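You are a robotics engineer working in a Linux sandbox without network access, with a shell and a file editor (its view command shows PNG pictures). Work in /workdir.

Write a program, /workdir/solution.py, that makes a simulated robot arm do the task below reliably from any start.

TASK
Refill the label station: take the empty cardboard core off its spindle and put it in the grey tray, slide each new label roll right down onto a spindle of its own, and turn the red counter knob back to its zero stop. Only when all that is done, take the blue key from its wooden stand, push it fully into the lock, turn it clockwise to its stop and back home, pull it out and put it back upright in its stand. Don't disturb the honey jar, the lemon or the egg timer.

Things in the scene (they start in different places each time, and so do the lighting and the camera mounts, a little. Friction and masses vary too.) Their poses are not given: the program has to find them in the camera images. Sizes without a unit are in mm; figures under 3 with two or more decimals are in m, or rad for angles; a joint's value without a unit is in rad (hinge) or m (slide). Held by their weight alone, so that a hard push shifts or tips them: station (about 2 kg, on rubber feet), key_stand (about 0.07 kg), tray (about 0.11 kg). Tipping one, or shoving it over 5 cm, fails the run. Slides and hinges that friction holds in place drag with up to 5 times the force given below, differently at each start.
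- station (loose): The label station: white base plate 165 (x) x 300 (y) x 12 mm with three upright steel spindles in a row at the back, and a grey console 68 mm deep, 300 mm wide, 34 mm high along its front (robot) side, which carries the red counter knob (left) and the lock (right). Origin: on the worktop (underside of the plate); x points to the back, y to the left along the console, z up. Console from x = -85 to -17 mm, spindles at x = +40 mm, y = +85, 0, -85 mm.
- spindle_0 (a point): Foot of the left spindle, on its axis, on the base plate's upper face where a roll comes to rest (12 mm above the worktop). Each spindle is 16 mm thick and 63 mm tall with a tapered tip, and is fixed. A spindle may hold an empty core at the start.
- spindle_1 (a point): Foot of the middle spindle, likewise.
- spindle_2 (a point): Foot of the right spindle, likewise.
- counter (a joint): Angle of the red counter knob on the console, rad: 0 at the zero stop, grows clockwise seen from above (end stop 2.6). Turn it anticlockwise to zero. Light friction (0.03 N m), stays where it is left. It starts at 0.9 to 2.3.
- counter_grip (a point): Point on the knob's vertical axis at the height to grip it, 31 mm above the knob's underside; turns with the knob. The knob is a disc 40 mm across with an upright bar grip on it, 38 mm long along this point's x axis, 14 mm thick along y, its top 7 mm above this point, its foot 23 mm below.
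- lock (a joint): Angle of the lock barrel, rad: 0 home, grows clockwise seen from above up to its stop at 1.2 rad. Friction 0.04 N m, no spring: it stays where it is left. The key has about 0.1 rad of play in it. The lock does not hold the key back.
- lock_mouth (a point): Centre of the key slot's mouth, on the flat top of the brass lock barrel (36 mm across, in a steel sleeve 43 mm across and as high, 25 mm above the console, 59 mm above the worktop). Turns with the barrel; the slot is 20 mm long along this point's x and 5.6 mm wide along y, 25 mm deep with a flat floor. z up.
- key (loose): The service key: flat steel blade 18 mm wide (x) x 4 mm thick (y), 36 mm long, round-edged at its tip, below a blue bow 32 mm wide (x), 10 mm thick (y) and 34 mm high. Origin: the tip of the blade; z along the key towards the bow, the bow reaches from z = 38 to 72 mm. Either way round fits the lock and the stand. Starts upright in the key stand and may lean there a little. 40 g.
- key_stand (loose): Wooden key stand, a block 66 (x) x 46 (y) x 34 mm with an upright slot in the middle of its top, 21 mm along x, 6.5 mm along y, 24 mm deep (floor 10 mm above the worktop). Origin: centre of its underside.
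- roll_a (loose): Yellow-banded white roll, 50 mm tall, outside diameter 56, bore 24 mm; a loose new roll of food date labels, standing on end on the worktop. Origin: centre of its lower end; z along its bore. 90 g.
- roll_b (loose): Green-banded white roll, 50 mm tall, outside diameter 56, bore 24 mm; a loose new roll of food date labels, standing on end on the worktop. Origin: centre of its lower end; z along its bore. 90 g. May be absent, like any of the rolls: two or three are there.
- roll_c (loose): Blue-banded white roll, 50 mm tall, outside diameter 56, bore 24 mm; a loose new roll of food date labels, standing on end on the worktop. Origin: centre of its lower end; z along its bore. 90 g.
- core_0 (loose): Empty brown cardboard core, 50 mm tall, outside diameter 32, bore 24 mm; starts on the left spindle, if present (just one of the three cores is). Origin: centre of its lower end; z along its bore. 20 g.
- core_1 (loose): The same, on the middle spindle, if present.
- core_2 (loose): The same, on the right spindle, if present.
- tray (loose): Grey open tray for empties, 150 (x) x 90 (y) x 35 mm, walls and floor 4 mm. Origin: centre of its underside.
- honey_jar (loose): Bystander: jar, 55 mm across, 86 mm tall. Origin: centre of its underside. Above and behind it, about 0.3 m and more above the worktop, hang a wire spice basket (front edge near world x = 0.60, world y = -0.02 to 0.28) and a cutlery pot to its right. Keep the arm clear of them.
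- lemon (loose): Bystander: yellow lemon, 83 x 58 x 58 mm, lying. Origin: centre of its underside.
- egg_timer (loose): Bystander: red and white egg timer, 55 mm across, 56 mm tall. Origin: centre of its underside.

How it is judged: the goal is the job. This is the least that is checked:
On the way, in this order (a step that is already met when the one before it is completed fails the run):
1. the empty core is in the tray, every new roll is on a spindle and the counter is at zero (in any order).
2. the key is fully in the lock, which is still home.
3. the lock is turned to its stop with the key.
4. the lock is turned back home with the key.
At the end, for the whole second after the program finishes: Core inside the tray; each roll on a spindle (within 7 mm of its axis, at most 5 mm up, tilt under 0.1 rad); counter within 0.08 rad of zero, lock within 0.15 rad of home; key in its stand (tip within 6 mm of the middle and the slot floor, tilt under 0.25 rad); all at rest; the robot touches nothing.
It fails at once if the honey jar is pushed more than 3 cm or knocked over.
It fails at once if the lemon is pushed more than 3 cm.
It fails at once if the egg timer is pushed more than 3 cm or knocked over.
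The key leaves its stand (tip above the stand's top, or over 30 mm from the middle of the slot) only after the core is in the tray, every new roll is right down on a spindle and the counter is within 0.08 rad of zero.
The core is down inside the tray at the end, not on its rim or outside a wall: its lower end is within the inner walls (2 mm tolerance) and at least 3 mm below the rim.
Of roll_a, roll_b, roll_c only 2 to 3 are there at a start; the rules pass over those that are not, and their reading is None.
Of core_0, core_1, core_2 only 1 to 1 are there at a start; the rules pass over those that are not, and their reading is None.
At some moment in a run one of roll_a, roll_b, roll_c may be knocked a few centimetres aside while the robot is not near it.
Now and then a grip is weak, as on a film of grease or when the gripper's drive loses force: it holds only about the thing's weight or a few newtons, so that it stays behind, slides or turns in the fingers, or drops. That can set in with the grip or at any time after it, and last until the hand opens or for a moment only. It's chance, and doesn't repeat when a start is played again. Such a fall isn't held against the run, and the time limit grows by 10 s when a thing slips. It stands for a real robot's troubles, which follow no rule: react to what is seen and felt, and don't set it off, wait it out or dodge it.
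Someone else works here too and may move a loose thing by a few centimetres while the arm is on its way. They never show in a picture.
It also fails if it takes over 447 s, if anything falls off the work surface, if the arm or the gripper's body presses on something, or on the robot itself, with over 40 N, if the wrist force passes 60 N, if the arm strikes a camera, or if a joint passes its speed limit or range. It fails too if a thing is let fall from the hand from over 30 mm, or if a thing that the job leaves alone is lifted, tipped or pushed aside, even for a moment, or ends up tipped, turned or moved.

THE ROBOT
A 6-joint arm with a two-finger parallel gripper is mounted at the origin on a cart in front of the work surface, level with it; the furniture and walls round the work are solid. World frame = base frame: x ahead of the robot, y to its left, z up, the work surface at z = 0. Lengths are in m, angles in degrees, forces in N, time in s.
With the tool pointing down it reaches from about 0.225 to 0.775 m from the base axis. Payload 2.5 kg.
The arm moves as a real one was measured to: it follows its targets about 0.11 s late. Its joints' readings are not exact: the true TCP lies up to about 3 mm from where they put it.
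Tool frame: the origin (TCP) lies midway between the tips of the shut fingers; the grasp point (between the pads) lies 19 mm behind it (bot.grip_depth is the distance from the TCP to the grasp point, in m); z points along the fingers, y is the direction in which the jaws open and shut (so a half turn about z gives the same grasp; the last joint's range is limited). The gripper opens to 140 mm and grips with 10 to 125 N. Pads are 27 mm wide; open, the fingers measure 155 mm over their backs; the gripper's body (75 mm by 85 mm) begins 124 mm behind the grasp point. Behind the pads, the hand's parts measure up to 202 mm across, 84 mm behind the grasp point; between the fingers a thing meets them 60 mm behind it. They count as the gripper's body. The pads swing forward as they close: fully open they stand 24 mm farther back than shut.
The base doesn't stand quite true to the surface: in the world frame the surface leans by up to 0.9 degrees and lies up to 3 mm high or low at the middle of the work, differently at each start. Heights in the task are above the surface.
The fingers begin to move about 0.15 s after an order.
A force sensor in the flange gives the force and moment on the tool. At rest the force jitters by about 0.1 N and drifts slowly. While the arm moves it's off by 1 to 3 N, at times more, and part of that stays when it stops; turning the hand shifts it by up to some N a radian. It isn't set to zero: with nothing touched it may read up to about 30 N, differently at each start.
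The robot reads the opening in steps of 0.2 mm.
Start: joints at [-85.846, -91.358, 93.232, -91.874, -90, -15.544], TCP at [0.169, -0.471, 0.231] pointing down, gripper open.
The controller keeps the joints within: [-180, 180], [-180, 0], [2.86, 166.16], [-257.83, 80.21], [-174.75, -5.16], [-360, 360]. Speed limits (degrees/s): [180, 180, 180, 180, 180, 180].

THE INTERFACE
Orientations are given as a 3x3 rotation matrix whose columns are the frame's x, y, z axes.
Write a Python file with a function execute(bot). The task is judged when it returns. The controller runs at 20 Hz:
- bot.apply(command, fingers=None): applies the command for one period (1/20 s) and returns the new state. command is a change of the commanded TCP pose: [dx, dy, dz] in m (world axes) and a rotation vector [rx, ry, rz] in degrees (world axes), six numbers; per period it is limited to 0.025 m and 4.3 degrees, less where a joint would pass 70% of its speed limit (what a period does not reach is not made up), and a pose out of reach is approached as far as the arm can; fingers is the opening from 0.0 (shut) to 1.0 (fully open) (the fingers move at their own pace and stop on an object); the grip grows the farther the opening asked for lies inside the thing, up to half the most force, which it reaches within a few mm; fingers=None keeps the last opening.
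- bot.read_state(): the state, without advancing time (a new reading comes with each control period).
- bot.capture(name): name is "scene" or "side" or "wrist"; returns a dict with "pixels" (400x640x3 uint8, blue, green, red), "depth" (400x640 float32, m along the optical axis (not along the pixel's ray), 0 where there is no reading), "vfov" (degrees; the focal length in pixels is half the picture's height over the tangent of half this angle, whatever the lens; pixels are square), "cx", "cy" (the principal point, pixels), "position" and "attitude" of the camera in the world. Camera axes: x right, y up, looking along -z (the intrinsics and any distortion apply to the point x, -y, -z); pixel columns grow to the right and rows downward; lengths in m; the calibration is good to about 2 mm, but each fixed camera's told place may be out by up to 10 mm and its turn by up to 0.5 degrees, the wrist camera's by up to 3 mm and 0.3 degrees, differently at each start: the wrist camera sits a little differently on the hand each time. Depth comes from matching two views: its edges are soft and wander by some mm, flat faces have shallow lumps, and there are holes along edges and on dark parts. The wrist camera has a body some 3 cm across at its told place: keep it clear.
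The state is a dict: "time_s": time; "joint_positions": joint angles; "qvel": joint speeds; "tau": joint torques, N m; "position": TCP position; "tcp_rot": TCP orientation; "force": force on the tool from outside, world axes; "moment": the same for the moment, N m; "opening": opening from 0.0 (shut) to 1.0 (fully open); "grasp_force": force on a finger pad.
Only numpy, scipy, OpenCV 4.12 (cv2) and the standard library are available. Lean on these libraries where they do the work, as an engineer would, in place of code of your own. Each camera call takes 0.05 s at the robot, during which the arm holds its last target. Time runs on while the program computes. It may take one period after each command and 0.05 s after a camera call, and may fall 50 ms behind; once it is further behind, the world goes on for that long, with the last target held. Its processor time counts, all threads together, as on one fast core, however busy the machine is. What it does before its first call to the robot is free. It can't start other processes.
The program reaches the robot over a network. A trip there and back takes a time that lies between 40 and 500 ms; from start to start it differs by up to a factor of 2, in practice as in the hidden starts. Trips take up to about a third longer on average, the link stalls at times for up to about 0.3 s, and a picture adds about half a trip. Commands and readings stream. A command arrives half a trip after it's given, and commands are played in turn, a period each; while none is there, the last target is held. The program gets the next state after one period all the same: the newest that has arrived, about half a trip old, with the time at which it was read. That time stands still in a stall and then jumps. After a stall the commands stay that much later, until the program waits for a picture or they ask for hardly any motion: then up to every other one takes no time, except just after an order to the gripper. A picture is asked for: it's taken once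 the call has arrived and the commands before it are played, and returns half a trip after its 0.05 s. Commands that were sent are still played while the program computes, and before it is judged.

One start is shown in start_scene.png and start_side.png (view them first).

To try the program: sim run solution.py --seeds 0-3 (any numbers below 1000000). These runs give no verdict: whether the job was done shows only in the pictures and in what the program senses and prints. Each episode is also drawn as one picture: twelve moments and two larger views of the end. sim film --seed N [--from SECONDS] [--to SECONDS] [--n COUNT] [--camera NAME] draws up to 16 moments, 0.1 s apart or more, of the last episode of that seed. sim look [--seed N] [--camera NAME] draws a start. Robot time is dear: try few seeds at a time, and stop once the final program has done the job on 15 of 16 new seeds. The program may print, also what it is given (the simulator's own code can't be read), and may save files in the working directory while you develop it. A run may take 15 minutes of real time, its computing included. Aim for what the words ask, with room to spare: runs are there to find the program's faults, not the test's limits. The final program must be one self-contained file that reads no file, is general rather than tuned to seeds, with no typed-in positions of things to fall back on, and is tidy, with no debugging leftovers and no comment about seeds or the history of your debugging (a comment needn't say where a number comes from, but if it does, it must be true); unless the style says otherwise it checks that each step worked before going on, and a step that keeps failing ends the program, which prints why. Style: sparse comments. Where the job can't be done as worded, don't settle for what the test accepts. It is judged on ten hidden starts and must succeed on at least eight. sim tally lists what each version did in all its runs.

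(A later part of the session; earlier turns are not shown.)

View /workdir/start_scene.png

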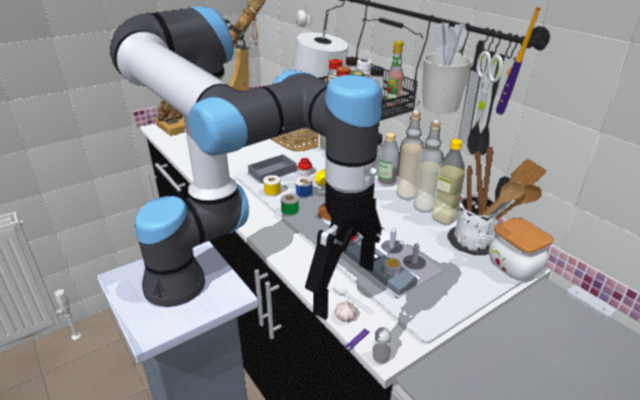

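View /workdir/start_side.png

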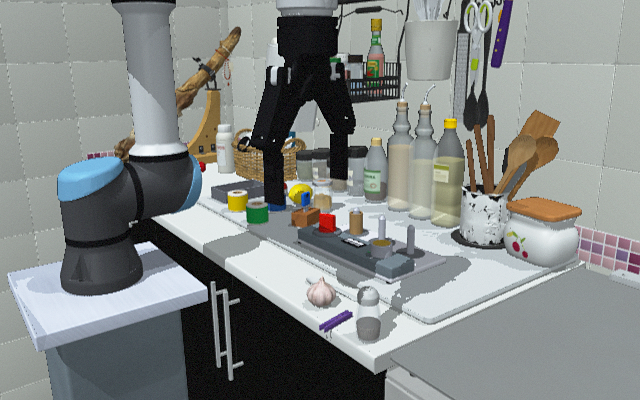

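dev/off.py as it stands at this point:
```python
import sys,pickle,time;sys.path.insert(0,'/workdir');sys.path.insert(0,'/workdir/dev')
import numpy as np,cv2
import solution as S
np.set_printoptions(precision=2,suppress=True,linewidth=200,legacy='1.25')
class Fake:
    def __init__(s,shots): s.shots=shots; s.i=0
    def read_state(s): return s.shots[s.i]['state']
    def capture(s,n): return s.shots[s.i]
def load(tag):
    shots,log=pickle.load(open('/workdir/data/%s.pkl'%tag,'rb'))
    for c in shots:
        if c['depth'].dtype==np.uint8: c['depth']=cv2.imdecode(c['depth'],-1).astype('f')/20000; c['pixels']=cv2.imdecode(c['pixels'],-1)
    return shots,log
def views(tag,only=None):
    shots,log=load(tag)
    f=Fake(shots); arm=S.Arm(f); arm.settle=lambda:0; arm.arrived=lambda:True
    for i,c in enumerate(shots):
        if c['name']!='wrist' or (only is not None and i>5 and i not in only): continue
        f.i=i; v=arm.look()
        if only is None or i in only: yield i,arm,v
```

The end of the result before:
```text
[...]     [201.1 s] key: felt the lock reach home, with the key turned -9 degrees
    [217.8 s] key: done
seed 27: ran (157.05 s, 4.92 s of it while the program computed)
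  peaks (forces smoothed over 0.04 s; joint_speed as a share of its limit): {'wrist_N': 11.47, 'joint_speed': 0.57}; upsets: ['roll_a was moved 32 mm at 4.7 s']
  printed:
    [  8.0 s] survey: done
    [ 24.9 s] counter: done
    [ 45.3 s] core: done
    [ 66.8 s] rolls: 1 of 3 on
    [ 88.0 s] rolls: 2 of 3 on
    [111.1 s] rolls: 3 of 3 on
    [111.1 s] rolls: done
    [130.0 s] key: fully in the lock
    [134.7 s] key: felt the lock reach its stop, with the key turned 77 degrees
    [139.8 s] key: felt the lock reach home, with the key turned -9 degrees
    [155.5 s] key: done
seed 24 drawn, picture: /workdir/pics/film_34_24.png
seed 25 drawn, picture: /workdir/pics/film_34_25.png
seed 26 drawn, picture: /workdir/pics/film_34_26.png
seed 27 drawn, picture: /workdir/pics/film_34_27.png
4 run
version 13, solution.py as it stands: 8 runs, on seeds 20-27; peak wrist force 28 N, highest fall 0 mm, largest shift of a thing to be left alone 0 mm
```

```bash
cd /workdir && cat > dev/ends.py <<'E'
import sys,glob,cv2,numpy as np
rows=[]
for s in sys.argv[1:]:
    f=max(glob.glob(f'/workdir/pics/film_*_{s}.png'),key=lambda p:int(p.split('_')[1]))
    im=cv2.imread(f); w=cv2.resize(im[675:,:600],(400,300)); sd=cv2.resize(im[675+165:675+365,600+150:600+500],(525,300),interpolation=cv2.INTER_CUBIC)
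    r=np.hstack([w,sd]); cv2.putText(r,s,(410,28),0,1,(0,255,255),2); rows.append(r)
if len(rows)%2: rows.append(np.zeros_like(rows[0]))
cv2.imwrite('/workdir/pics/a.png',np.vstack([np.hstack(rows[i:i+2]) for i in range(0,len(rows),2)]))
E
python3 dev/ends.py 21 22 24 25 26 27
cat > dev/t11.py <<'E'
from off import *
for tag in ['0800_662','0800_316','0800_792','0808_374','0808_363','0808_373']:
    print(tag)
    for i,arm,v in views(tag):
        out=[]
        b=v.bgr
        yel=(b[...,0]+8<0.45*b[...,2])&(b[...,1]>0.75*b[...,2])
        for p in v.blobs(yel&v.layer(46,62)&v.flat,1300,4000): out.append(('lemon',np.round(p[p[:,2]>p[:,2].max()-6].mean(0))))
        for p in v.blobs(v.layer(80,90)&v.flat,1300,3000): out.append(('jar',np.round(cv2.minEnclosingCircle(p[:,:2].astype('f'))[0])))
        for p in v.blobs(v.layer(44,60)&v.flat&S.is_red(b),900,3000):
            if p[:,1].mean()>0: out.append(('timer',np.round(p[p[:,2]>p[:,2].max()-8].mean(0))))
        if out: print('  ',i,round(arm.bot.read_state()['time_s']),*[f'{a} {c}' for a,c in out])
E
cd dev && python3 t11.py
```

View /workdir/pics/a.png

```text
0800_662
   1 6 jar [613.  91.]
   2 8 lemon [612. 190.  56.]
   5 37 lemon [612. 192.  56.]
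   8 49 lemon [611. 189.  56.] jar [616.  92.]
   12 70 lemon [609. 189.  56.] jar [613.  92.]
   14 97 lemon [610. 189.  56.] jar [612.  93.]
   15 99 lemon [610. 188.  56.] jar [614.  92.]
   20 153 lemon [612. 190.  56.]
   24 174 lemon [609. 186.  56.] jar [615.  92.]
   30 219 lemon [609. 186.  56.] jar [614.  92.]
0800_316
   1 6 jar [609. 110.]
   2 9 lemon [606. 206.  56.]
   5 38 lemon [607. 208.  56.]
   7 48 lemon [607. 205.  56.] jar [610. 112.]
   12 82 jar [610. 111.]
   15 98 lemon [601. 206.  55.]
   17 108 lemon [601. 206.  56.]
   23 136 lemon [605. 202.  56.]
   24 144 lemon [605. 201.  56.] jar [608. 110.]
   27 173 lemon [605. 202.  56.] jar [608. 110.]
   28 183 lemon [604. 201.  56.]
0800_792
   1 6 jar [609.  74.]
   5 34 lemon [603. 194.  56.]
   7 45 lemon [601. 189.  56.]
   11 71 jar [611.  77.]
   12 78 lemon [599. 192.  56.]
   19 115 lemon [602. 188.  56.] jar [610.  74.]
   24 160 lemon [602. 187.  56.] jar [610.  75.]
0808_374
   1 6 jar [611.  90.]
   2 8 lemon [602. 191.  56.]
   6 36 lemon [602. 193.  56.]
   8 45 lemon [599. 190.  56.]
   9 54 lemon [601. 189.  56.] jar [614.  93.]
   10 63 lemon [601. 189.  56.] jar [613.  92.]
   11 72 lemon [601. 190.  56.] jar [613.  92.]
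   12 81 lemon [601. 189.  56.] jar [614.  93.]
   13 89 lemon [601. 190.  56.] jar [613.  92.]
   14 98 lemon [601. 189.  56.] jar [614.  92.]
   15 107 lemon [601. 190.  56.] jar [613.  92.]
   16 116 lemon [601. 190.  56.] jar [613.  92.]
   20 139 lemon [601. 191.  56.] jar [613.  92.]
   24 159 lemon [600. 192.  56.]
   30 186 lemon [600. 188.  56.] jar [612.  91.]
   35 218 lemon [600. 188.  56.]
   36 228 lemon [600. 188.  56.] jar [612.  91.]
0808_363
   1 6 jar [600.  86.]
   2 8 lemon [610. 196.  56.]
   6 36 lemon [618. 199.  56.]
   12 69 lemon [618. 197.  56.]
   20 114 lemon [616. 194.  56.] jar [600.  84.]
   27 154 lemon [616. 195.  56.]
   28 164 lemon [616. 195.  56.] jar [598.  83.]
0808_373
   1 6 jar [598.  89.]
   2 8 lemon [605. 203.  56.]
   6 38 lemon [606. 204.  56.]
   8 48 lemon [598. 200.  56.]
   12 72 lemon [600. 203.  56.]
   13 82 lemon [602. 203.  56.]
   14 89 lemon [601. 203.  56.]
   15 97 lemon [601. 203.  56.]
   16 104 lemon [601. 203.  56.]
   17 112 lemon [601. 203.  56.]
   18 120 lemon [601. 203.  56.]
   19 127 lemon [601. 203.  56.]
   20 135 lemon [601. 203.  56.]
   21 143 lemon [601. 203.  56.]
```

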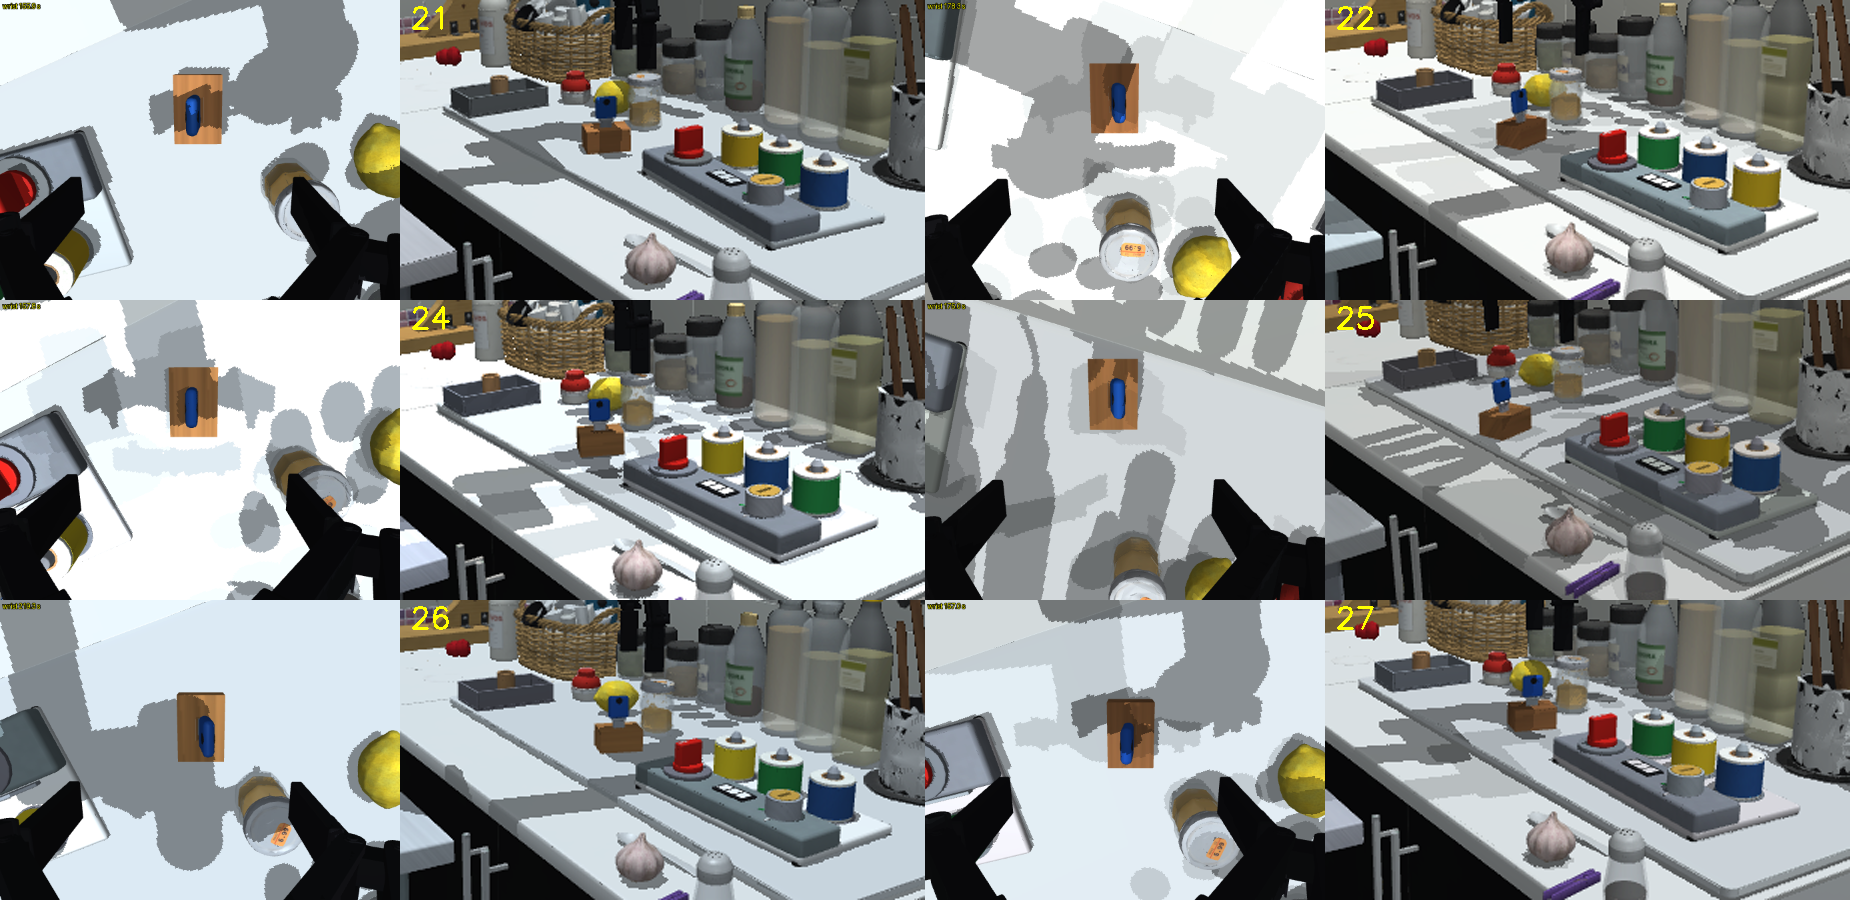

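```bash
cd /workdir/dev && cat > t12.py <<'E'
from off import *
for tag in ['0800_662','0800_316','0800_792','0808_374','0808_363','0808_373']:
    print(tag)
    for i,arm,v in views(tag):
        out=[]
        b=v.bgr
        for p in v.blobs(v.layer(28,62)&S.is_red(b),700,4000):
            if p[:,1].mean()>100:
                c,r=cv2.minEnclosingCircle(p[:,:2].astype('f')); top=p[p[:,2]>p[:,2].max()-5]
                out.append(('timer',np.round(np.r_[c,r,top.mean(0)])))
        t=S.find_tray(v); s=S.find_stand(v)
        if t is not None: out.append(('tray',np.round(t.xy)))
        if s is not None: out.append(('stand',np.round(s.xy)))
        r=S.find_rolls(v)
        if r: out.append(('rolls',np.round(r).tolist()))
        if out: print('  ',i,round(arm.bot.read_state()['time_s']),*[f'{a} {c}' for a,c in out])
E
python3 t12.py
```

```bash
cd /workdir && sim run solution.py --seeds 28-31 2>&1 | tee logs/28-31.txt; sim tally | tail -1
```

```text
0800_662
   0 3 stand [458.  46.]
   1 6 timer [613. 309.  31. 602. 304.  55.] stand [461.  46.] rolls [[420.0, 250.0], [519.0, 190.0], [422.0, 123.0]]
   2 8 timer [615. 308.  28. 612. 306.  55.] tray [462. 374.] stand [463.  46.] rolls [[521.0, 190.0], [424.0, 124.0], [422.0, 250.0]]
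   5 37 tray [462. 371.] rolls [[522.0, 190.0], [423.0, 250.0]]
   6 44 timer [617. 307.  30. 613. 307.  55.] tray [463. 371.] rolls [[522.0, 190.0], [423.0, 250.0]]
   7 47 stand [462.  46.] rolls [[520.0, 190.0], [421.0, 250.0]]
   8 49 timer [617. 301.  28. 615. 297.  55.] tray [461. 377.] stand [462.  46.] rolls [[421.0, 250.0], [520.0, 190.0]]
   9 55 timer [607. 311.  27. 608. 311.  55.] tray [465. 377.] stand [462.  46.] rolls [[421.0, 250.0]]
   12 70 timer [612. 304.  28. 609. 302.  55.] tray [463. 377.] stand [463.  46.] rolls [[422.0, 250.0]]
   13 73 stand [461.  46.] rolls [[420.0, 251.0]]
   14 97 timer [613. 305.  28. 608. 302.  55.] tray [463. 377.] stand [463.  46.] rolls [[422.0, 250.0]]
   15 99 tray [461. 378.] stand [462.  46.] rolls [[421.0, 250.0]]
   16 131 timer [612. 307.  27. 602. 307.  54.] tray [463. 376.] stand [463.  46.] rolls [[499.0, 255.0], [422.0, 250.0]]
   17 138 tray [465. 375.] stand [463.  46.]
   20 153 timer [615. 306.  29. 612. 306.  55.] tray [461. 374.] stand [463.  46.] rolls [[499.0, 255.0]]
   21 160 tray [462. 374.] stand [463.  46.]
   24 174 stand [461.  46.]
   25 181 timer [611. 306.  28. 599. 300.  53.] stand [461.  46.]
   29 210 timer [610. 306.  28. 599. 300.  53.] stand [461.  46.]
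   30 219 stand [461.  46.]
0800_316
   0 4 stand [505.  31.]
   1 6 timer [603. 312.  32. 597. 306.  55.] stand [506.  32.] rolls [[519.0, 189.0], [423.0, 251.0], [421.0, 120.0]]
   2 9 timer [602. 310.  28. 600. 309.  55.] tray [498. 375.] stand [507.  33.] rolls [[422.0, 121.0], [520.0, 190.0], [424.0, 252.0]]
   3 13 stand [505.  31.]
   4 27 stand [505.  31.]
   5 38 tray [487. 371.] rolls [[428.0, 198.0], [520.0, 190.0], [433.0, 267.0]]
   6 46 timer [602. 308.  29. 600. 310.  55.] tray [498. 371.] rolls [[428.0, 198.0], [520.0, 190.0], [433.0, 267.0]]
   7 48 tray [497. 378.] stand [507.  32.] rolls [[432.0, 266.0], [519.0, 189.0], [428.0, 197.0]]
   8 57 tray [498. 378.] stand [507.  32.] rolls [[432.0, 266.0], [428.0, 197.0]]
   10 70 stand [505.  31.]
   11 73 timer [600. 308.  27. 593. 296.  51.] tray [499. 377.] rolls [[432.0, 266.0], [427.0, 197.0]]
   12 82 stand [507.  33.]
   13 86 stand [505.  31.]
   14 95 stand [505.  31.]
   15 98 timer [604. 311.  30. 599. 309.  55.] tray [499. 375.] rolls [[433.0, 266.0]]
   16 106 rolls [[437.0, 271.0]]
   17 108 timer [604. 310.  31. 599. 309.  55.] tray [500. 375.] rolls [[437.0, 270.0]]
   19 119 stand [505.  31.]
   20 128 stand [505.  31.]
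   21 129 stand [505.  31.]
   22 133 timer [604. 311.  30. 600. 310.  55.] tray [498. 372.]
   23 136 stand [506.  32.]
   24 144 stand [506.  32.]
   27 173 stand [506.  32.]
   28 183 stand [506.  32.]
0800_792
   0 3 stand [490.  48.]
   1 6 timer [600. 299.  30. 596. 295.  55.] stand [493.  47.] rolls [[427.0, 257.0], [523.0, 183.0], [435.0, 129.0]]
   2 8 timer [602. 298.  28. 598. 298.  55.] tray [467. 369.] stand [494.  48.] rolls [[525.0, 184.0], [437.0, 129.0], [429.0, 258.0]]
   5 34 tray [467. 366.] rolls [[526.0, 184.0], [430.0, 258.0]]
   6 42 timer [604. 298.  29. 599. 299.  55.] tray [468. 366.] rolls [[526.0, 184.0], [430.0, 258.0]]
   7 45 stand [495.  47.] rolls [[428.0, 257.0], [524.0, 184.0], [417.0, 118.0]]
   8 55 rolls [[428.0, 257.0]]
   11 71 tray [466. 373.] stand [496.  44.] rolls [[427.0, 258.0], [472.0, 227.0]]
   12 78 tray [468. 370.] stand [495.  47.] rolls [[427.0, 259.0]]
   15 93 timer [601. 298.  28. 597. 298.  55.] tray [468. 370.] rolls [[427.0, 259.0]]
   16 100 stand [495.  48.]
   19 115 stand [494.  47.]
   20 123 timer [600. 302.  32. 595. 293.  55.] stand [494.  47.]
   23 150 timer [600. 302.  32. 595. 293.  55.] stand [493.  47.]
   24 160 stand [494.  47.]
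0808_374
   0 3 stand [490.  37.]
   1 6 timer [609. 330.  31. 604. 325.  55.] stand [492.  38.] rolls [[436.0, 249.0], [522.0, 190.0], [433.0, 118.0]]
   2 8 timer [612. 327.  28. 609. 326.  55.] tray [497. 374.] stand [493.  38.] rolls [[434.0, 118.0], [523.0, 191.0], [438.0, 249.0]]
   6 36 tray [487. 371.] rolls [[524.0, 191.0], [438.0, 250.0]]
   7 43 timer [614. 326.  30. 610. 328.  55.] tray [497. 371.] rolls [[523.0, 191.0], [438.0, 250.0]]
   8 45 stand [492.  38.] rolls [[437.0, 249.0], [522.0, 191.0], [512.0, 129.0]]
   9 54 timer [603. 328.  27. 598. 320.  53.] stand [492.  38.] rolls [[437.0, 249.0], [522.0, 191.0], [512.0, 129.0]]
   10 63 timer [604. 328.  27. 598. 320.  54.] stand [492.  38.] rolls [[437.0, 249.0], [522.0, 191.0], [512.0, 129.0]]
   11 72 timer [603. 328.  27. 598. 320.  53.] stand [492.  38.] rolls [[437.0, 249.0], [522.0, 191.0], [512.0, 129.0]]
   12 81 timer [603. 329.  27. 598. 320.  53.] stand [492.  38.] rolls [[437.0, 249.0], [522.0, 191.0], [512.0, 129.0]]
   13 89 timer [603. 327.  27. 598. 320.  53.] stand [492.  38.] rolls [[437.0, 249.0], [522.0, 191.0], [512.0, 129.0]]
   14 98 timer [604. 328.  26. 598. 320.  53.] stand [492.  38.] rolls [[437.0, 249.0], [512.0, 129.0], [522.0, 191.0]]
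   15 107 timer [604. 328.  26. 598. 320.  54.] stand [492.  38.] rolls [[437.0, 249.0], [522.0, 191.0], [512.0, 129.0]]
   16 116 timer [603. 329.  28. 598. 320.  53.] stand [492.  38.] rolls [[437.0, 249.0], [512.0, 129.0], [522.0, 191.0]]
   20 139 tray [496. 378.] stand [492.  38.] rolls [[523.0, 191.0], [437.0, 249.0]]
   24 159 timer [612. 328.  29. 607. 326.  55.] tray [498. 375.] stand [493.  38.] rolls [[438.0, 250.0]]
   29 183 timer [613. 326.  29. 610. 327.  55.] tray [497. 371.]
   30 186 stand [491.  38.]
   35 218 stand [491.  38.]
   36 228 stand [491.  38.]
0808_363
   0 3 stand [446.  48.]
   1 6 timer [614. 314.  32. 606. 309.  54.] stand [448.  48.] rolls [[421.0, 259.0], [523.0, 185.0], [427.0, 125.0]]
   2 8 timer [618. 311.  29. 614. 310.  55.] tray [471. 376.] stand [450.  48.] rolls [[428.0, 126.0], [525.0, 185.0], [423.0, 259.0]]
   6 36 tray [472. 373.] rolls [[552.0, 193.0], [424.0, 259.0]]
   7 44 timer [620. 310.  31. 615. 311.  55.] tray [472. 372.] rolls [[552.0, 193.0], [424.0, 259.0]]
   8 46 stand [449.  48.] rolls [[550.0, 193.0], [422.0, 259.0], [428.0, 125.0]]
   12 69 timer [622. 304.  28. 619. 301.  55.] tray [471. 379.] stand [449.  48.] rolls [[422.0, 259.0], [550.0, 192.0]]
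   16 92 timer [614. 310.  27. 603. 310.  54.] tray [473. 376.] stand [450.  48.] rolls [[423.0, 259.0]]
   20 114 stand [448.  48.]
   21 120 stand [449.  48.]
   27 154 stand [448.  47.]
   28 164 stand [448.  47.]
0808_373
   0 3 stand [475.  23.]
   1 6 timer [612. 334.  33. 606. 328.  55.] stand [477.  23.] rolls [[434.0, 254.0], [429.0, 120.0]]
   2 8 timer [612. 331.  29. 609. 330.  55.] tray [494. 373.] stand [479.  24.] rolls [[431.0, 121.0], [436.0, 255.0]]
   6 38 tray [485. 370.] rolls [[437.0, 255.0]]
   7 46 timer [614. 331.  29. 609. 331.  55.] tray [494. 371.] rolls [[437.0, 255.0]]
   8 48 stand [478.  24.] rolls [[435.0, 254.0], [477.0, 113.0]]
   12 72 timer [611. 330.  27. 611. 332.  59.] tray [495. 375.] rolls [[436.0, 255.0]]
   13 82 timer [611. 330.  28. 610. 330.  56.] tray [495. 375.] rolls [[435.0, 254.0]]
   14 89 timer [611. 329.  29. 608. 329.  55.] tray [496. 375.] rolls [[434.0, 254.0]]
   15 97 timer [612. 329.  28. 607. 329.  55.] tray [495. 375.] rolls [[434.0, 253.0]]
   16 104 timer [611. 331.  27. 609. 329.  56.] tray [496. 375.] rolls [[434.0, 253.0]]
   17 112 timer [612. 330.  29. 614. 332.  58.] tray [496. 375.] rolls [[434.0, 252.0]]
   18 120 timer [611. 329.  28. 613. 332.  58.] tray [495. 375.] rolls [[434.0, 252.0]]
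   19 127 timer [611. 330.  27. 606. 328.  55.] tray [495. 375.] rolls [[434.0, 251.0]]
   20 135 timer [610. 329.  28. 609. 329.  56.] tray [495. 375.] rolls [[434.0, 251.0]]
   21 143 timer [610. 330.  27. 607. 328.  55.] tray [495. 375.] rolls [[434.0, 250.0]]
```

```text
seed 28: ran (241.29 s, 9.38 s of it while the program computed)
  peaks (forces smoothed over 0.04 s; joint_speed as a share of its limit): {'wrist_N': 25.68, 'joint_speed': 0.57}; upsets: ['roll_b knocked at 33.1 s']
  printed:
    [  8.1 s] survey: done
    [ 26.3 s] counter: done
    [ 46.5 s] core: done
    [ 55.8 s] rolls: the grip did not take (57.1 mm, 1.8 N)
    [ 64.7 s] rolls: the grip did not take (56.9 mm, 3.7 N)
    [ 85.2 s] rolls: 1 of 3 on
    [106.6 s] rolls: 2 of 3 on
    [110.3 s] rolls: a roll is not where it was
    [186.4 s] rolls: 3 of 3 on
    [186.4 s] rolls: done
    [191.6 s] core: done
    [211.5 s] key: fully in the lock
    [217.0 s] key: felt the lock reach its stop, with the key turned 77 degrees
    [222.3 s] key: felt the lock reach home, with the key turned -9 degrees
    [239.8 s] key: done
seed 29: ran (190.88 s, 4.28 s of it while the program computed)
  peaks (forces smoothed over 0.04 s; joint_speed as a share of its limit): {'wrist_N': 13.98, 'joint_speed': 0.57}; upsets: ['roll_b knocked at 25.2 s']
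  printed:
    [  8.6 s] survey: done
    [ 27.7 s] counter: done
    [ 50.5 s] core: done
    [ 74.5 s] rolls: 1 of 3 on
    [ 85.8 s] rolls: the grip did not take (54.4 mm, 2.8 N)
    [108.3 s] rolls: 2 of 3 on
    [132.2 s] rolls: 3 of 3 on
    [132.2 s] rolls: done
    [137.8 s] core: done
    [159.0 s] key: fully in the lock
    [164.5 s] key: felt the lock reach its stop, with the key turned 77 degrees
    [170.2 s] key: felt the lock reach home, with the key turned -9 degrees
    [189.1 s] key: done
seed 30: ran (164.03 s, 4.53 s of it while the program computed)
  peaks (forces smoothed over 0.04 s; joint_speed as a share of its limit): {'wrist_N': 13.99, 'joint_speed': 0.57}
  printed:
    [  8.1 s] survey: done
    [ 22.4 s] counter: done
    [ 43.6 s] core: done
    [ 64.6 s] rolls: 1 of 2 on
    [ 75.8 s] rolls: the grip did not take (54.4 mm, 2.5 N)
    [ 96.2 s] rolls: 2 of 2 on
    [ 99.4 s] rolls: done
    [107.4 s] core: done
    [116.9 s] key: the grip on the key gave way
    [134.8 s] key: fully in the lock
    [140.1 s] key: felt the lock reach its stop, with the key turned 77 degrees
    [145.7 s] key: felt the lock reach home, with the key turned -9 degrees
    [162.5 s] key: done
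seed 31: ran (162.45 s, 4.21 s of it while the program computed)
  peaks (forces smoothed over 0.04 s; joint_speed as a share of its limit): {'wrist_N': 11.59, 'joint_speed': 0.57}; upsets: ['roll_a was moved 18 mm at 4.8 s', 'roll_c knocked at 43.7 s']
  printed:
    [  7.9 s] survey: done
    [ 24.7 s] counter: done
    [ 45.1 s] core: done
    [ 66.9 s] rolls: 1 of 3 on
    [ 89.8 s] rolls: 2 of 3 on
    [112.5 s] rolls: 3 of 3 on
    [112.5 s] rolls: done
    [134.1 s] key: fully in the lock
    [138.8 s] key: felt the lock reach its stop, with the key turned 77 degrees
    [144.2 s] key: felt the lock reach home, with the key turned -9 degrees
    [160.8 s] key: done
seed 28 drawn, picture: /workdir/pics/film_38_28.png
seed 29 drawn, picture: /workdir/pics/film_38_29.png
seed 30 drawn, picture: /workdir/pics/film_38_30.png
seed 31 drawn, picture: /workdir/pics/film_38_31.png
4 run
version 13, solution.py as it stands: 12 runs, on seeds 20-31; peak wrist force 28 N, highest fall 1 mm, largest shift of a thing to be left alone 8 mm
```

```bash
cd /workdir && sim film --help; for s in 28 29 31; do sim film --seed $s --camera side --n 16; done; python3 dev/ends.py 28 29 30 31
```

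View /workdir/pics/a.png

```text
usage: sim film [-h] [--seed SEED] [--from START] [--to STOP] [--n N]
                [--camera CAMERA]

options:
  -h, --help       show this help message and exit
  --seed SEED
  --from START
  --to STOP
  --n N
  --camera CAMERA
picture: /workdir/pics/part_1_28.png
picture: /workdir/pics/part_2_29.png
picture: /workdir/pics/part_3_31.png
```

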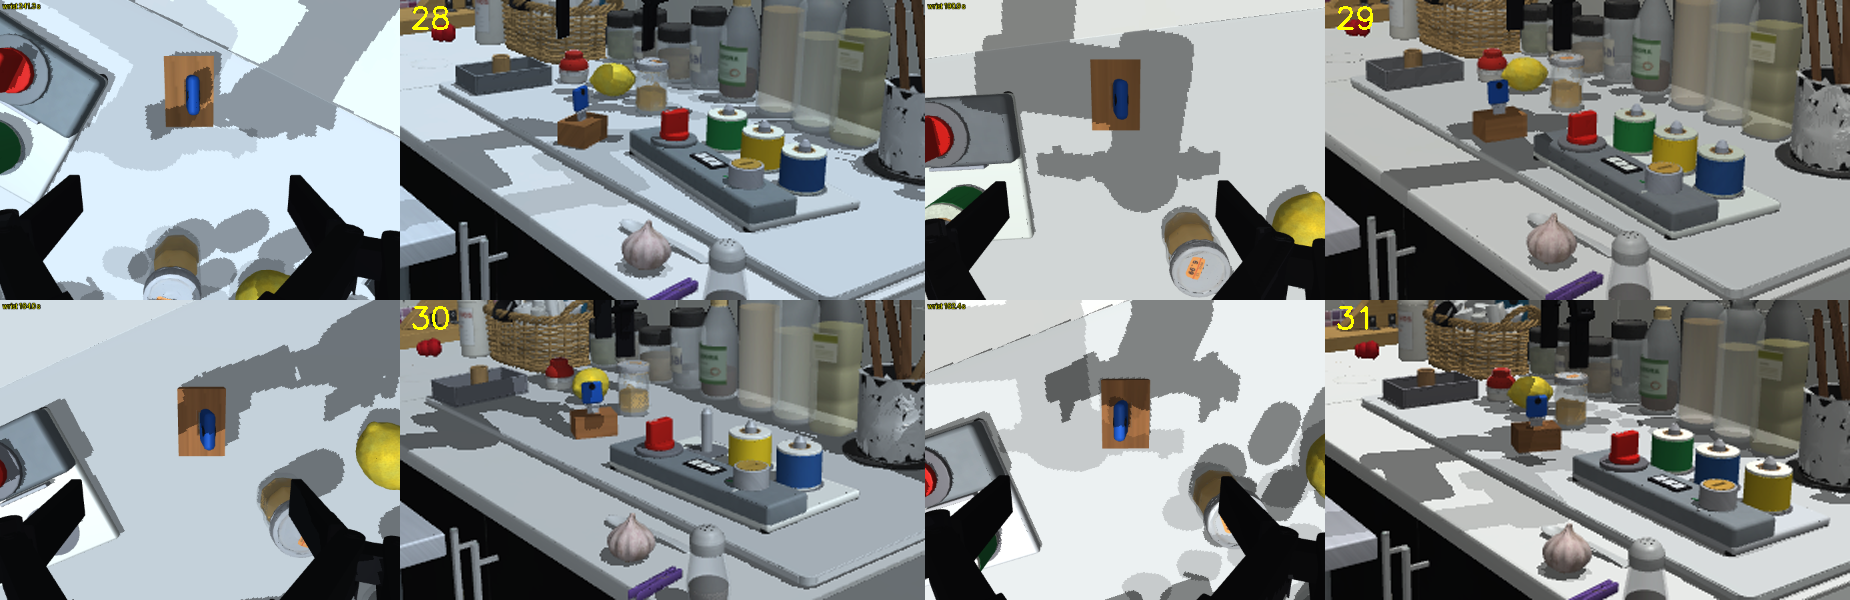

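View /workdir/pics/part_2_29.png

```bash
cd /workdir && python3 -c "
import cv2;print(cv2.imread('pics/part_2_29.png').shape)"; sim film --seed 29 --camera side --from 24 --to 30 --n 2;  sim film --seed 31 --camera side --from 43 --to 47 --n 2; sim film --seed 28 --camera side --from 32 --to 37 --n 2
```

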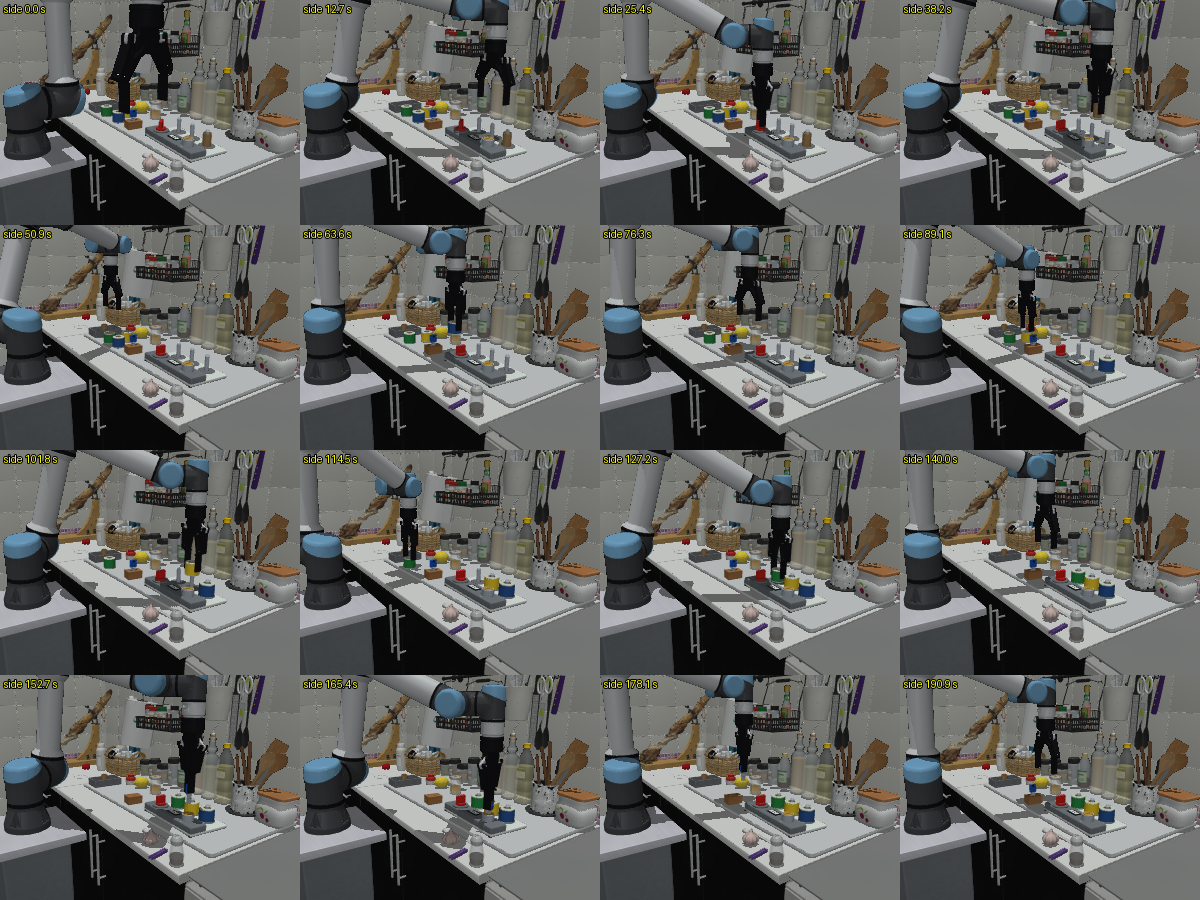

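```text
(900, 1200, 3)
picture: /workdir/pics/part_4_29.png
picture: /workdir/pics/part_5_31.png
picture: /workdir/pics/part_6_28.png
```

```bash
cd /workdir && python3 - <<'E'
import cv2,numpy as np
rows=[]
for f,g in (('part_6_28','part_1_28'),('part_4_29','part_2_29'),('part_5_31','part_3_31')):
    a=cv2.imread(f'pics/{f}.png'); b=cv2.imread(f'pics/{g}.png'); print(a.shape)
    w=a.shape[1]//(2 if a.shape[1]<=1200 and a.shape[0]>300 else 4) if a.shape[1]!=600 else 300
    fr=[cv2.resize(a[:,i*w:(i+1)*w],(300,225),interpolation=cv2.INTER_AREA) for i in range(2)]+[b[675:,900:]]
    rows.append(np.hstack([cv2.resize(x[92:137,95:175],None,fx=7,fy=7,interpolation=cv2.INTER_CUBIC) for x in fr]))
cv2.imwrite('pics/a.png',np.vstack(rows))
E
```

View /workdir/pics/a.png

```text
(450, 1200, 3)
(450, 1200, 3)
(450, 1200, 3)
```

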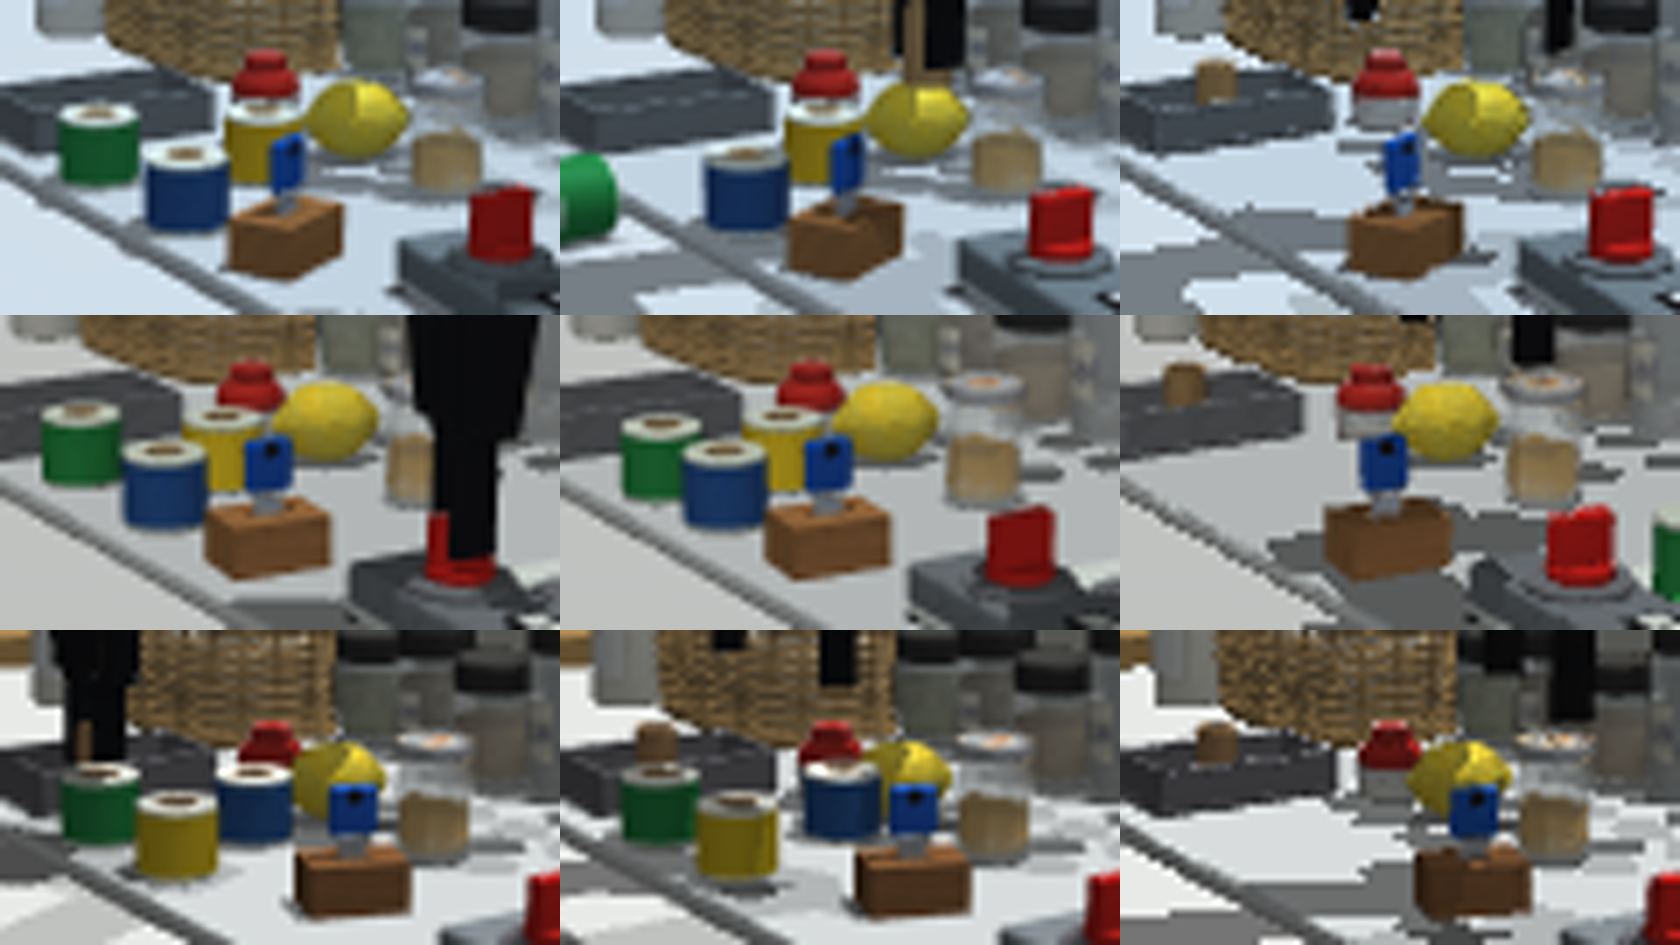

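```bash
cd /workdir && sim run solution.py --seeds 32-35 2>&1 | tee logs/32-35.txt; sim tally | tail -1; python3 dev/ends.py 32 33 34 35
```

View /workdir/pics/a.png

```text
seed 32: ran (201.13 s, 6.48 s of it while the program computed)
  peaks (forces smoothed over 0.04 s; joint_speed as a share of its limit): {'wrist_N': 22.59, 'joint_speed': 0.57}; upsets: ['roll_c knocked at 25.4 s']
  printed:
    [  8.5 s] survey: done
    [ 26.3 s] counter: done
    [ 47.3 s] core: done
    [ 68.6 s] rolls: 1 of 2 on
    [ 72.3 s] rolls: a roll is not where it was
    [138.0 s] rolls: 2 of 2 on
    [141.7 s] rolls: done
    [149.8 s] core: done
    [170.3 s] key: fully in the lock
    [175.6 s] key: felt the lock reach its stop, with the key turned 77 degrees
    [181.1 s] key: felt the lock reach home, with the key turned -9 degrees
    [199.4 s] key: done
seed 33: ran (162.15 s, 3.96 s of it while the program computed)
  peaks (forces smoothed over 0.04 s; joint_speed as a share of its limit): {'wrist_N': 14.37, 'joint_speed': 0.57}; upsets: ['roll_a was moved 18 mm at 6.7 s', 'roll_a knocked at 69.2 s']
  printed:
    [  8.2 s] survey: done
    [ 25.7 s] counter: done
    [ 46.5 s] core: done
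    [ 68.0 s] rolls: 1 of 3 on
    [ 90.0 s] rolls: 2 of 3 on
    [113.2 s] rolls: 3 of 3 on
    [113.2 s] rolls: done
    [132.7 s] key: fully in the lock
    [137.8 s] key: felt the lock reach its stop, with the key turned 76 degrees
    [143.1 s] key: felt the lock reach home, with the key turned -9 degrees
    [160.4 s] key: done
seed 34: ran (138.59 s, 3.57 s of it while the program computed)
  peaks (forces smoothed over 0.04 s; joint_speed as a share of its limit): {'wrist_N': 10.2, 'joint_speed': 0.57}
  printed:
    [  7.8 s] survey: done
    [ 22.9 s] counter: done
    [ 43.8 s] core: done
    [ 65.1 s] rolls: 1 of 2 on
    [ 87.7 s] rolls: 2 of 2 on
    [ 90.9 s] rolls: done
    [110.4 s] key: fully in the lock
    [115.1 s] key: felt the lock reach its stop, with the key turned 77 degrees
    [120.4 s] key: felt the lock reach home, with the key turned -9 degrees
    [137.1 s] key: done
seed 35: ran (156.77 s, 3.61 s of it while the program computed)
  peaks (forces smoothed over 0.04 s; joint_speed as a share of its limit): {'wrist_N': 11.91, 'joint_speed': 0.57}; upsets: ['roll_b was moved 22 mm at 4.3 s']
  printed:
    [  8.0 s] survey: done
    [ 25.9 s] counter: done
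    [ 46.1 s] core: done
    [ 68.4 s] rolls: 1 of 2 on
    [ 90.2 s] rolls: 2 of 2 on
    [ 93.5 s] rolls: done
    [102.6 s] key: the grip did not take (10.0 mm, 0.9 N)
    [110.5 s] key: the grip did not take (10.0 mm, 1.8 N)
    [128.3 s] key: fully in the lock
    [133.2 s] key: felt the lock reach its stop, with the key turned 76 degrees
    [138.5 s] key: felt the lock reach home, with the key turned -8 degrees
    [155.3 s] key: done
seed 32 drawn, picture: /workdir/pics/film_42_32.png
seed 33 drawn, picture: /workdir/pics/film_42_33.png
seed 34 drawn, picture: /workdir/pics/film_42_34.png
seed 35 drawn, picture: /workdir/pics/film_42_35.png
4 run
version 13, solution.py as it stands: 16 runs, on seeds 20-35; peak wrist force 28 N, highest fall 1 mm, largest shift of a thing to be left alone 8 mm
```

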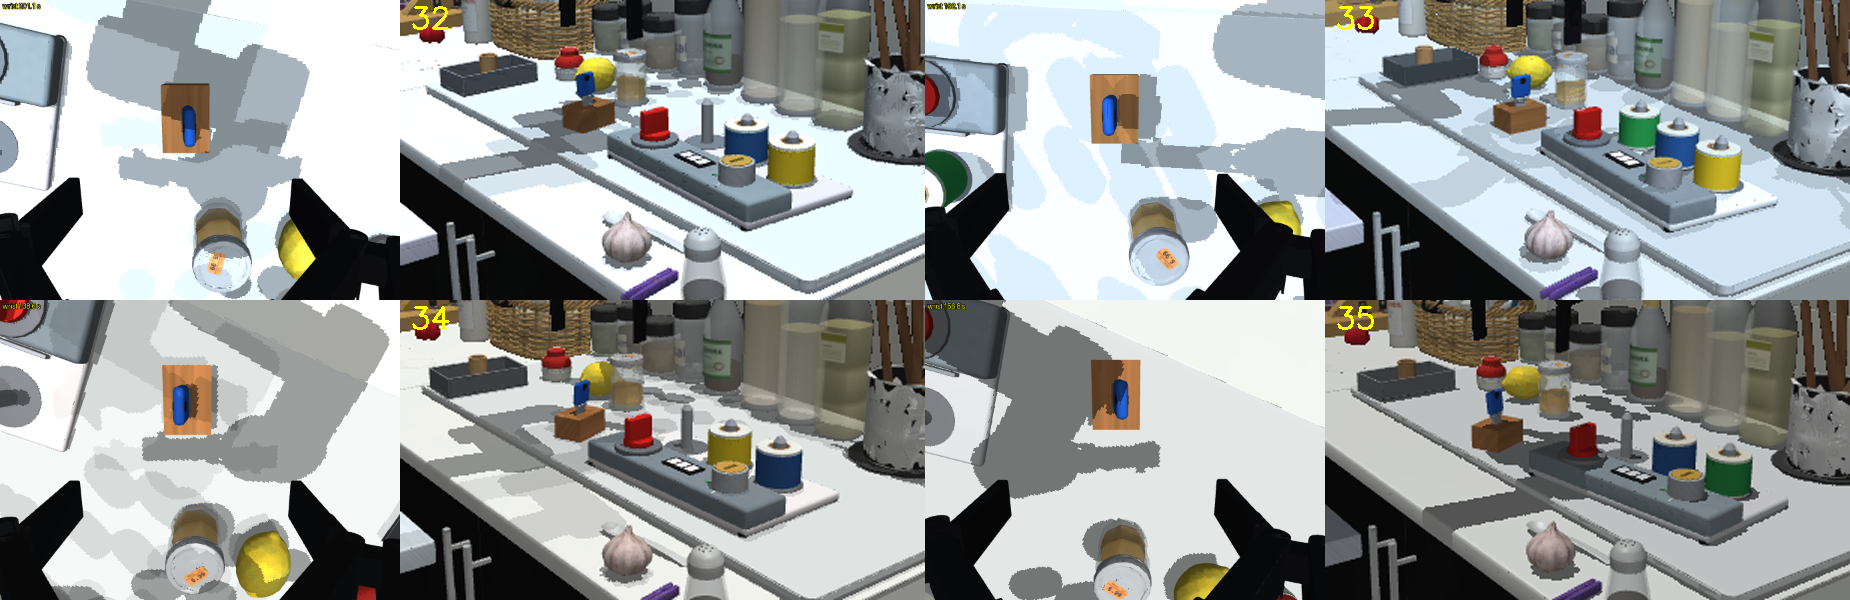

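```bash
cd /workdir && python3 - <<'E'
import cv2,glob,numpy as np
rows=[]
for s in (30,32,34,35,26):
    im=cv2.imread(glob.glob(f'pics/film_[34]*_{s}.png')[0])
    fr=[im[(i//4)*225:(i//4+1)*225,(i%4)*300:(i%4+1)*300][80:170,75:215] for i in (0,1,3,4,11)]
    r=np.hstack([cv2.resize(x,None,fx=2.6,fy=2.6,interpolation=cv2.INTER_CUBIC) for x in fr]); cv2.putText(r,str(s),(4,24),0,.9,(0,255,255),2); rows.append(r)
cv2.imwrite('pics/a.png',np.vstack(rows))
E
grep -nE "open\(|pickle|seed|print\(|import " solution.py; sim tally | tail -1
```

View /workdir/pics/a.png

```text
7:from collections import deque, namedtuple
9:import cv2
10:import numpy as np
11:from scipy import ndimage
12:from scipy.optimize import least_squares
13:from scipy.spatial import KDTree
14:from scipy.spatial.transform import Rotation
479:def tube_match(view, tube, width, colour, seed):
480:    """How well a tube explains its part of the picture and the coloured seed it was fitted to, 0 to 1."""
494:    return filled.mean() if np.mean(tube_distance(seed, tube, width) < 2.0) > 0.6 else 0.0
506:    for seed in view.blobs(patches & view.valid, 60, 3400):
507:        middle = np.median(seed, axis=0)
517:        top_z = np.percentile(seed[:, 2], 90)
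518:        rim = cv2.minEnclosingCircle(seed[seed[:, 2] > top_z - 4, :2].astype(np.float32))[0]
520:        best = max(((tube_match(view, tube, width, colour, seed), tube) for tube in tubes), key=lambda pair: pair[0])
816:        print(f"[{self.arm.time:5.1f} s] {text}")
version 13, solution.py as it stands: 16 runs, on seeds 20-35; peak wrist force 28 N, highest fall 1 mm, largest shift of a thing to be left alone 8 mm
```

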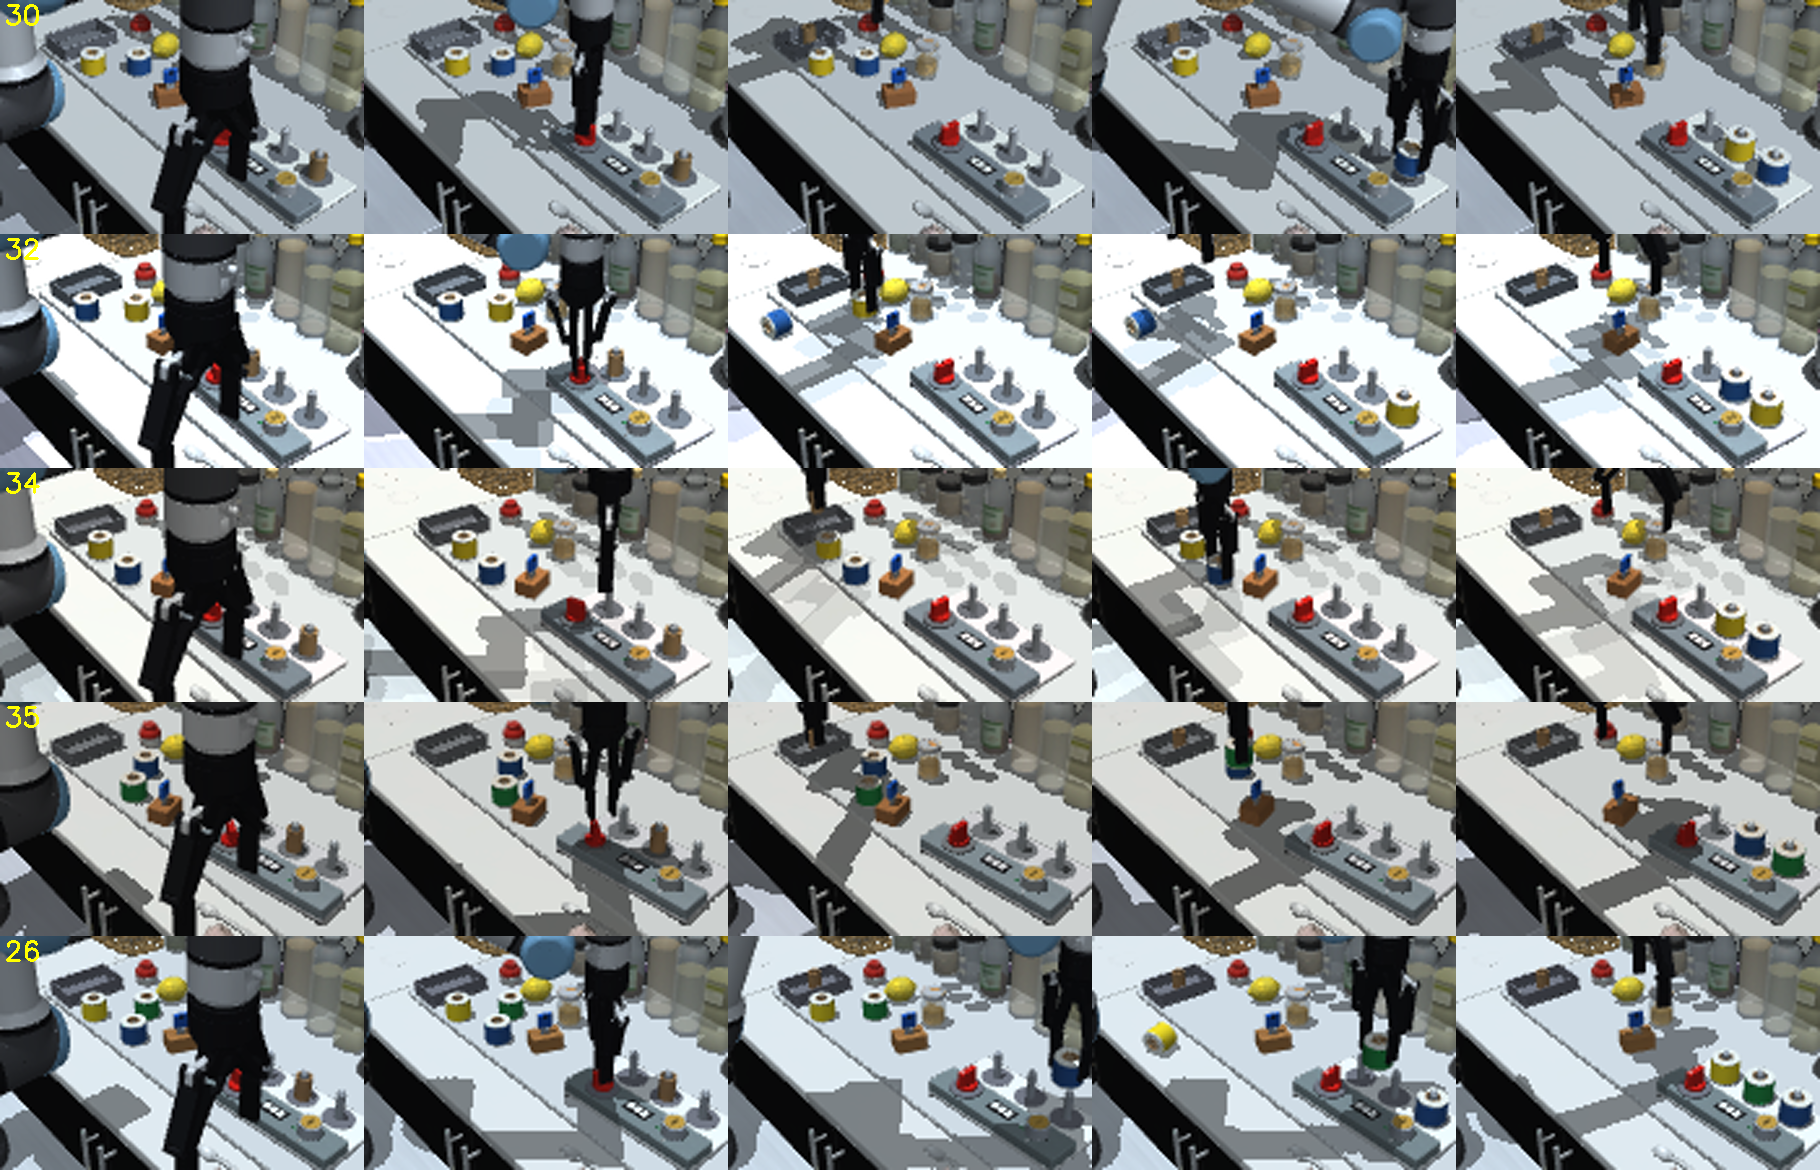

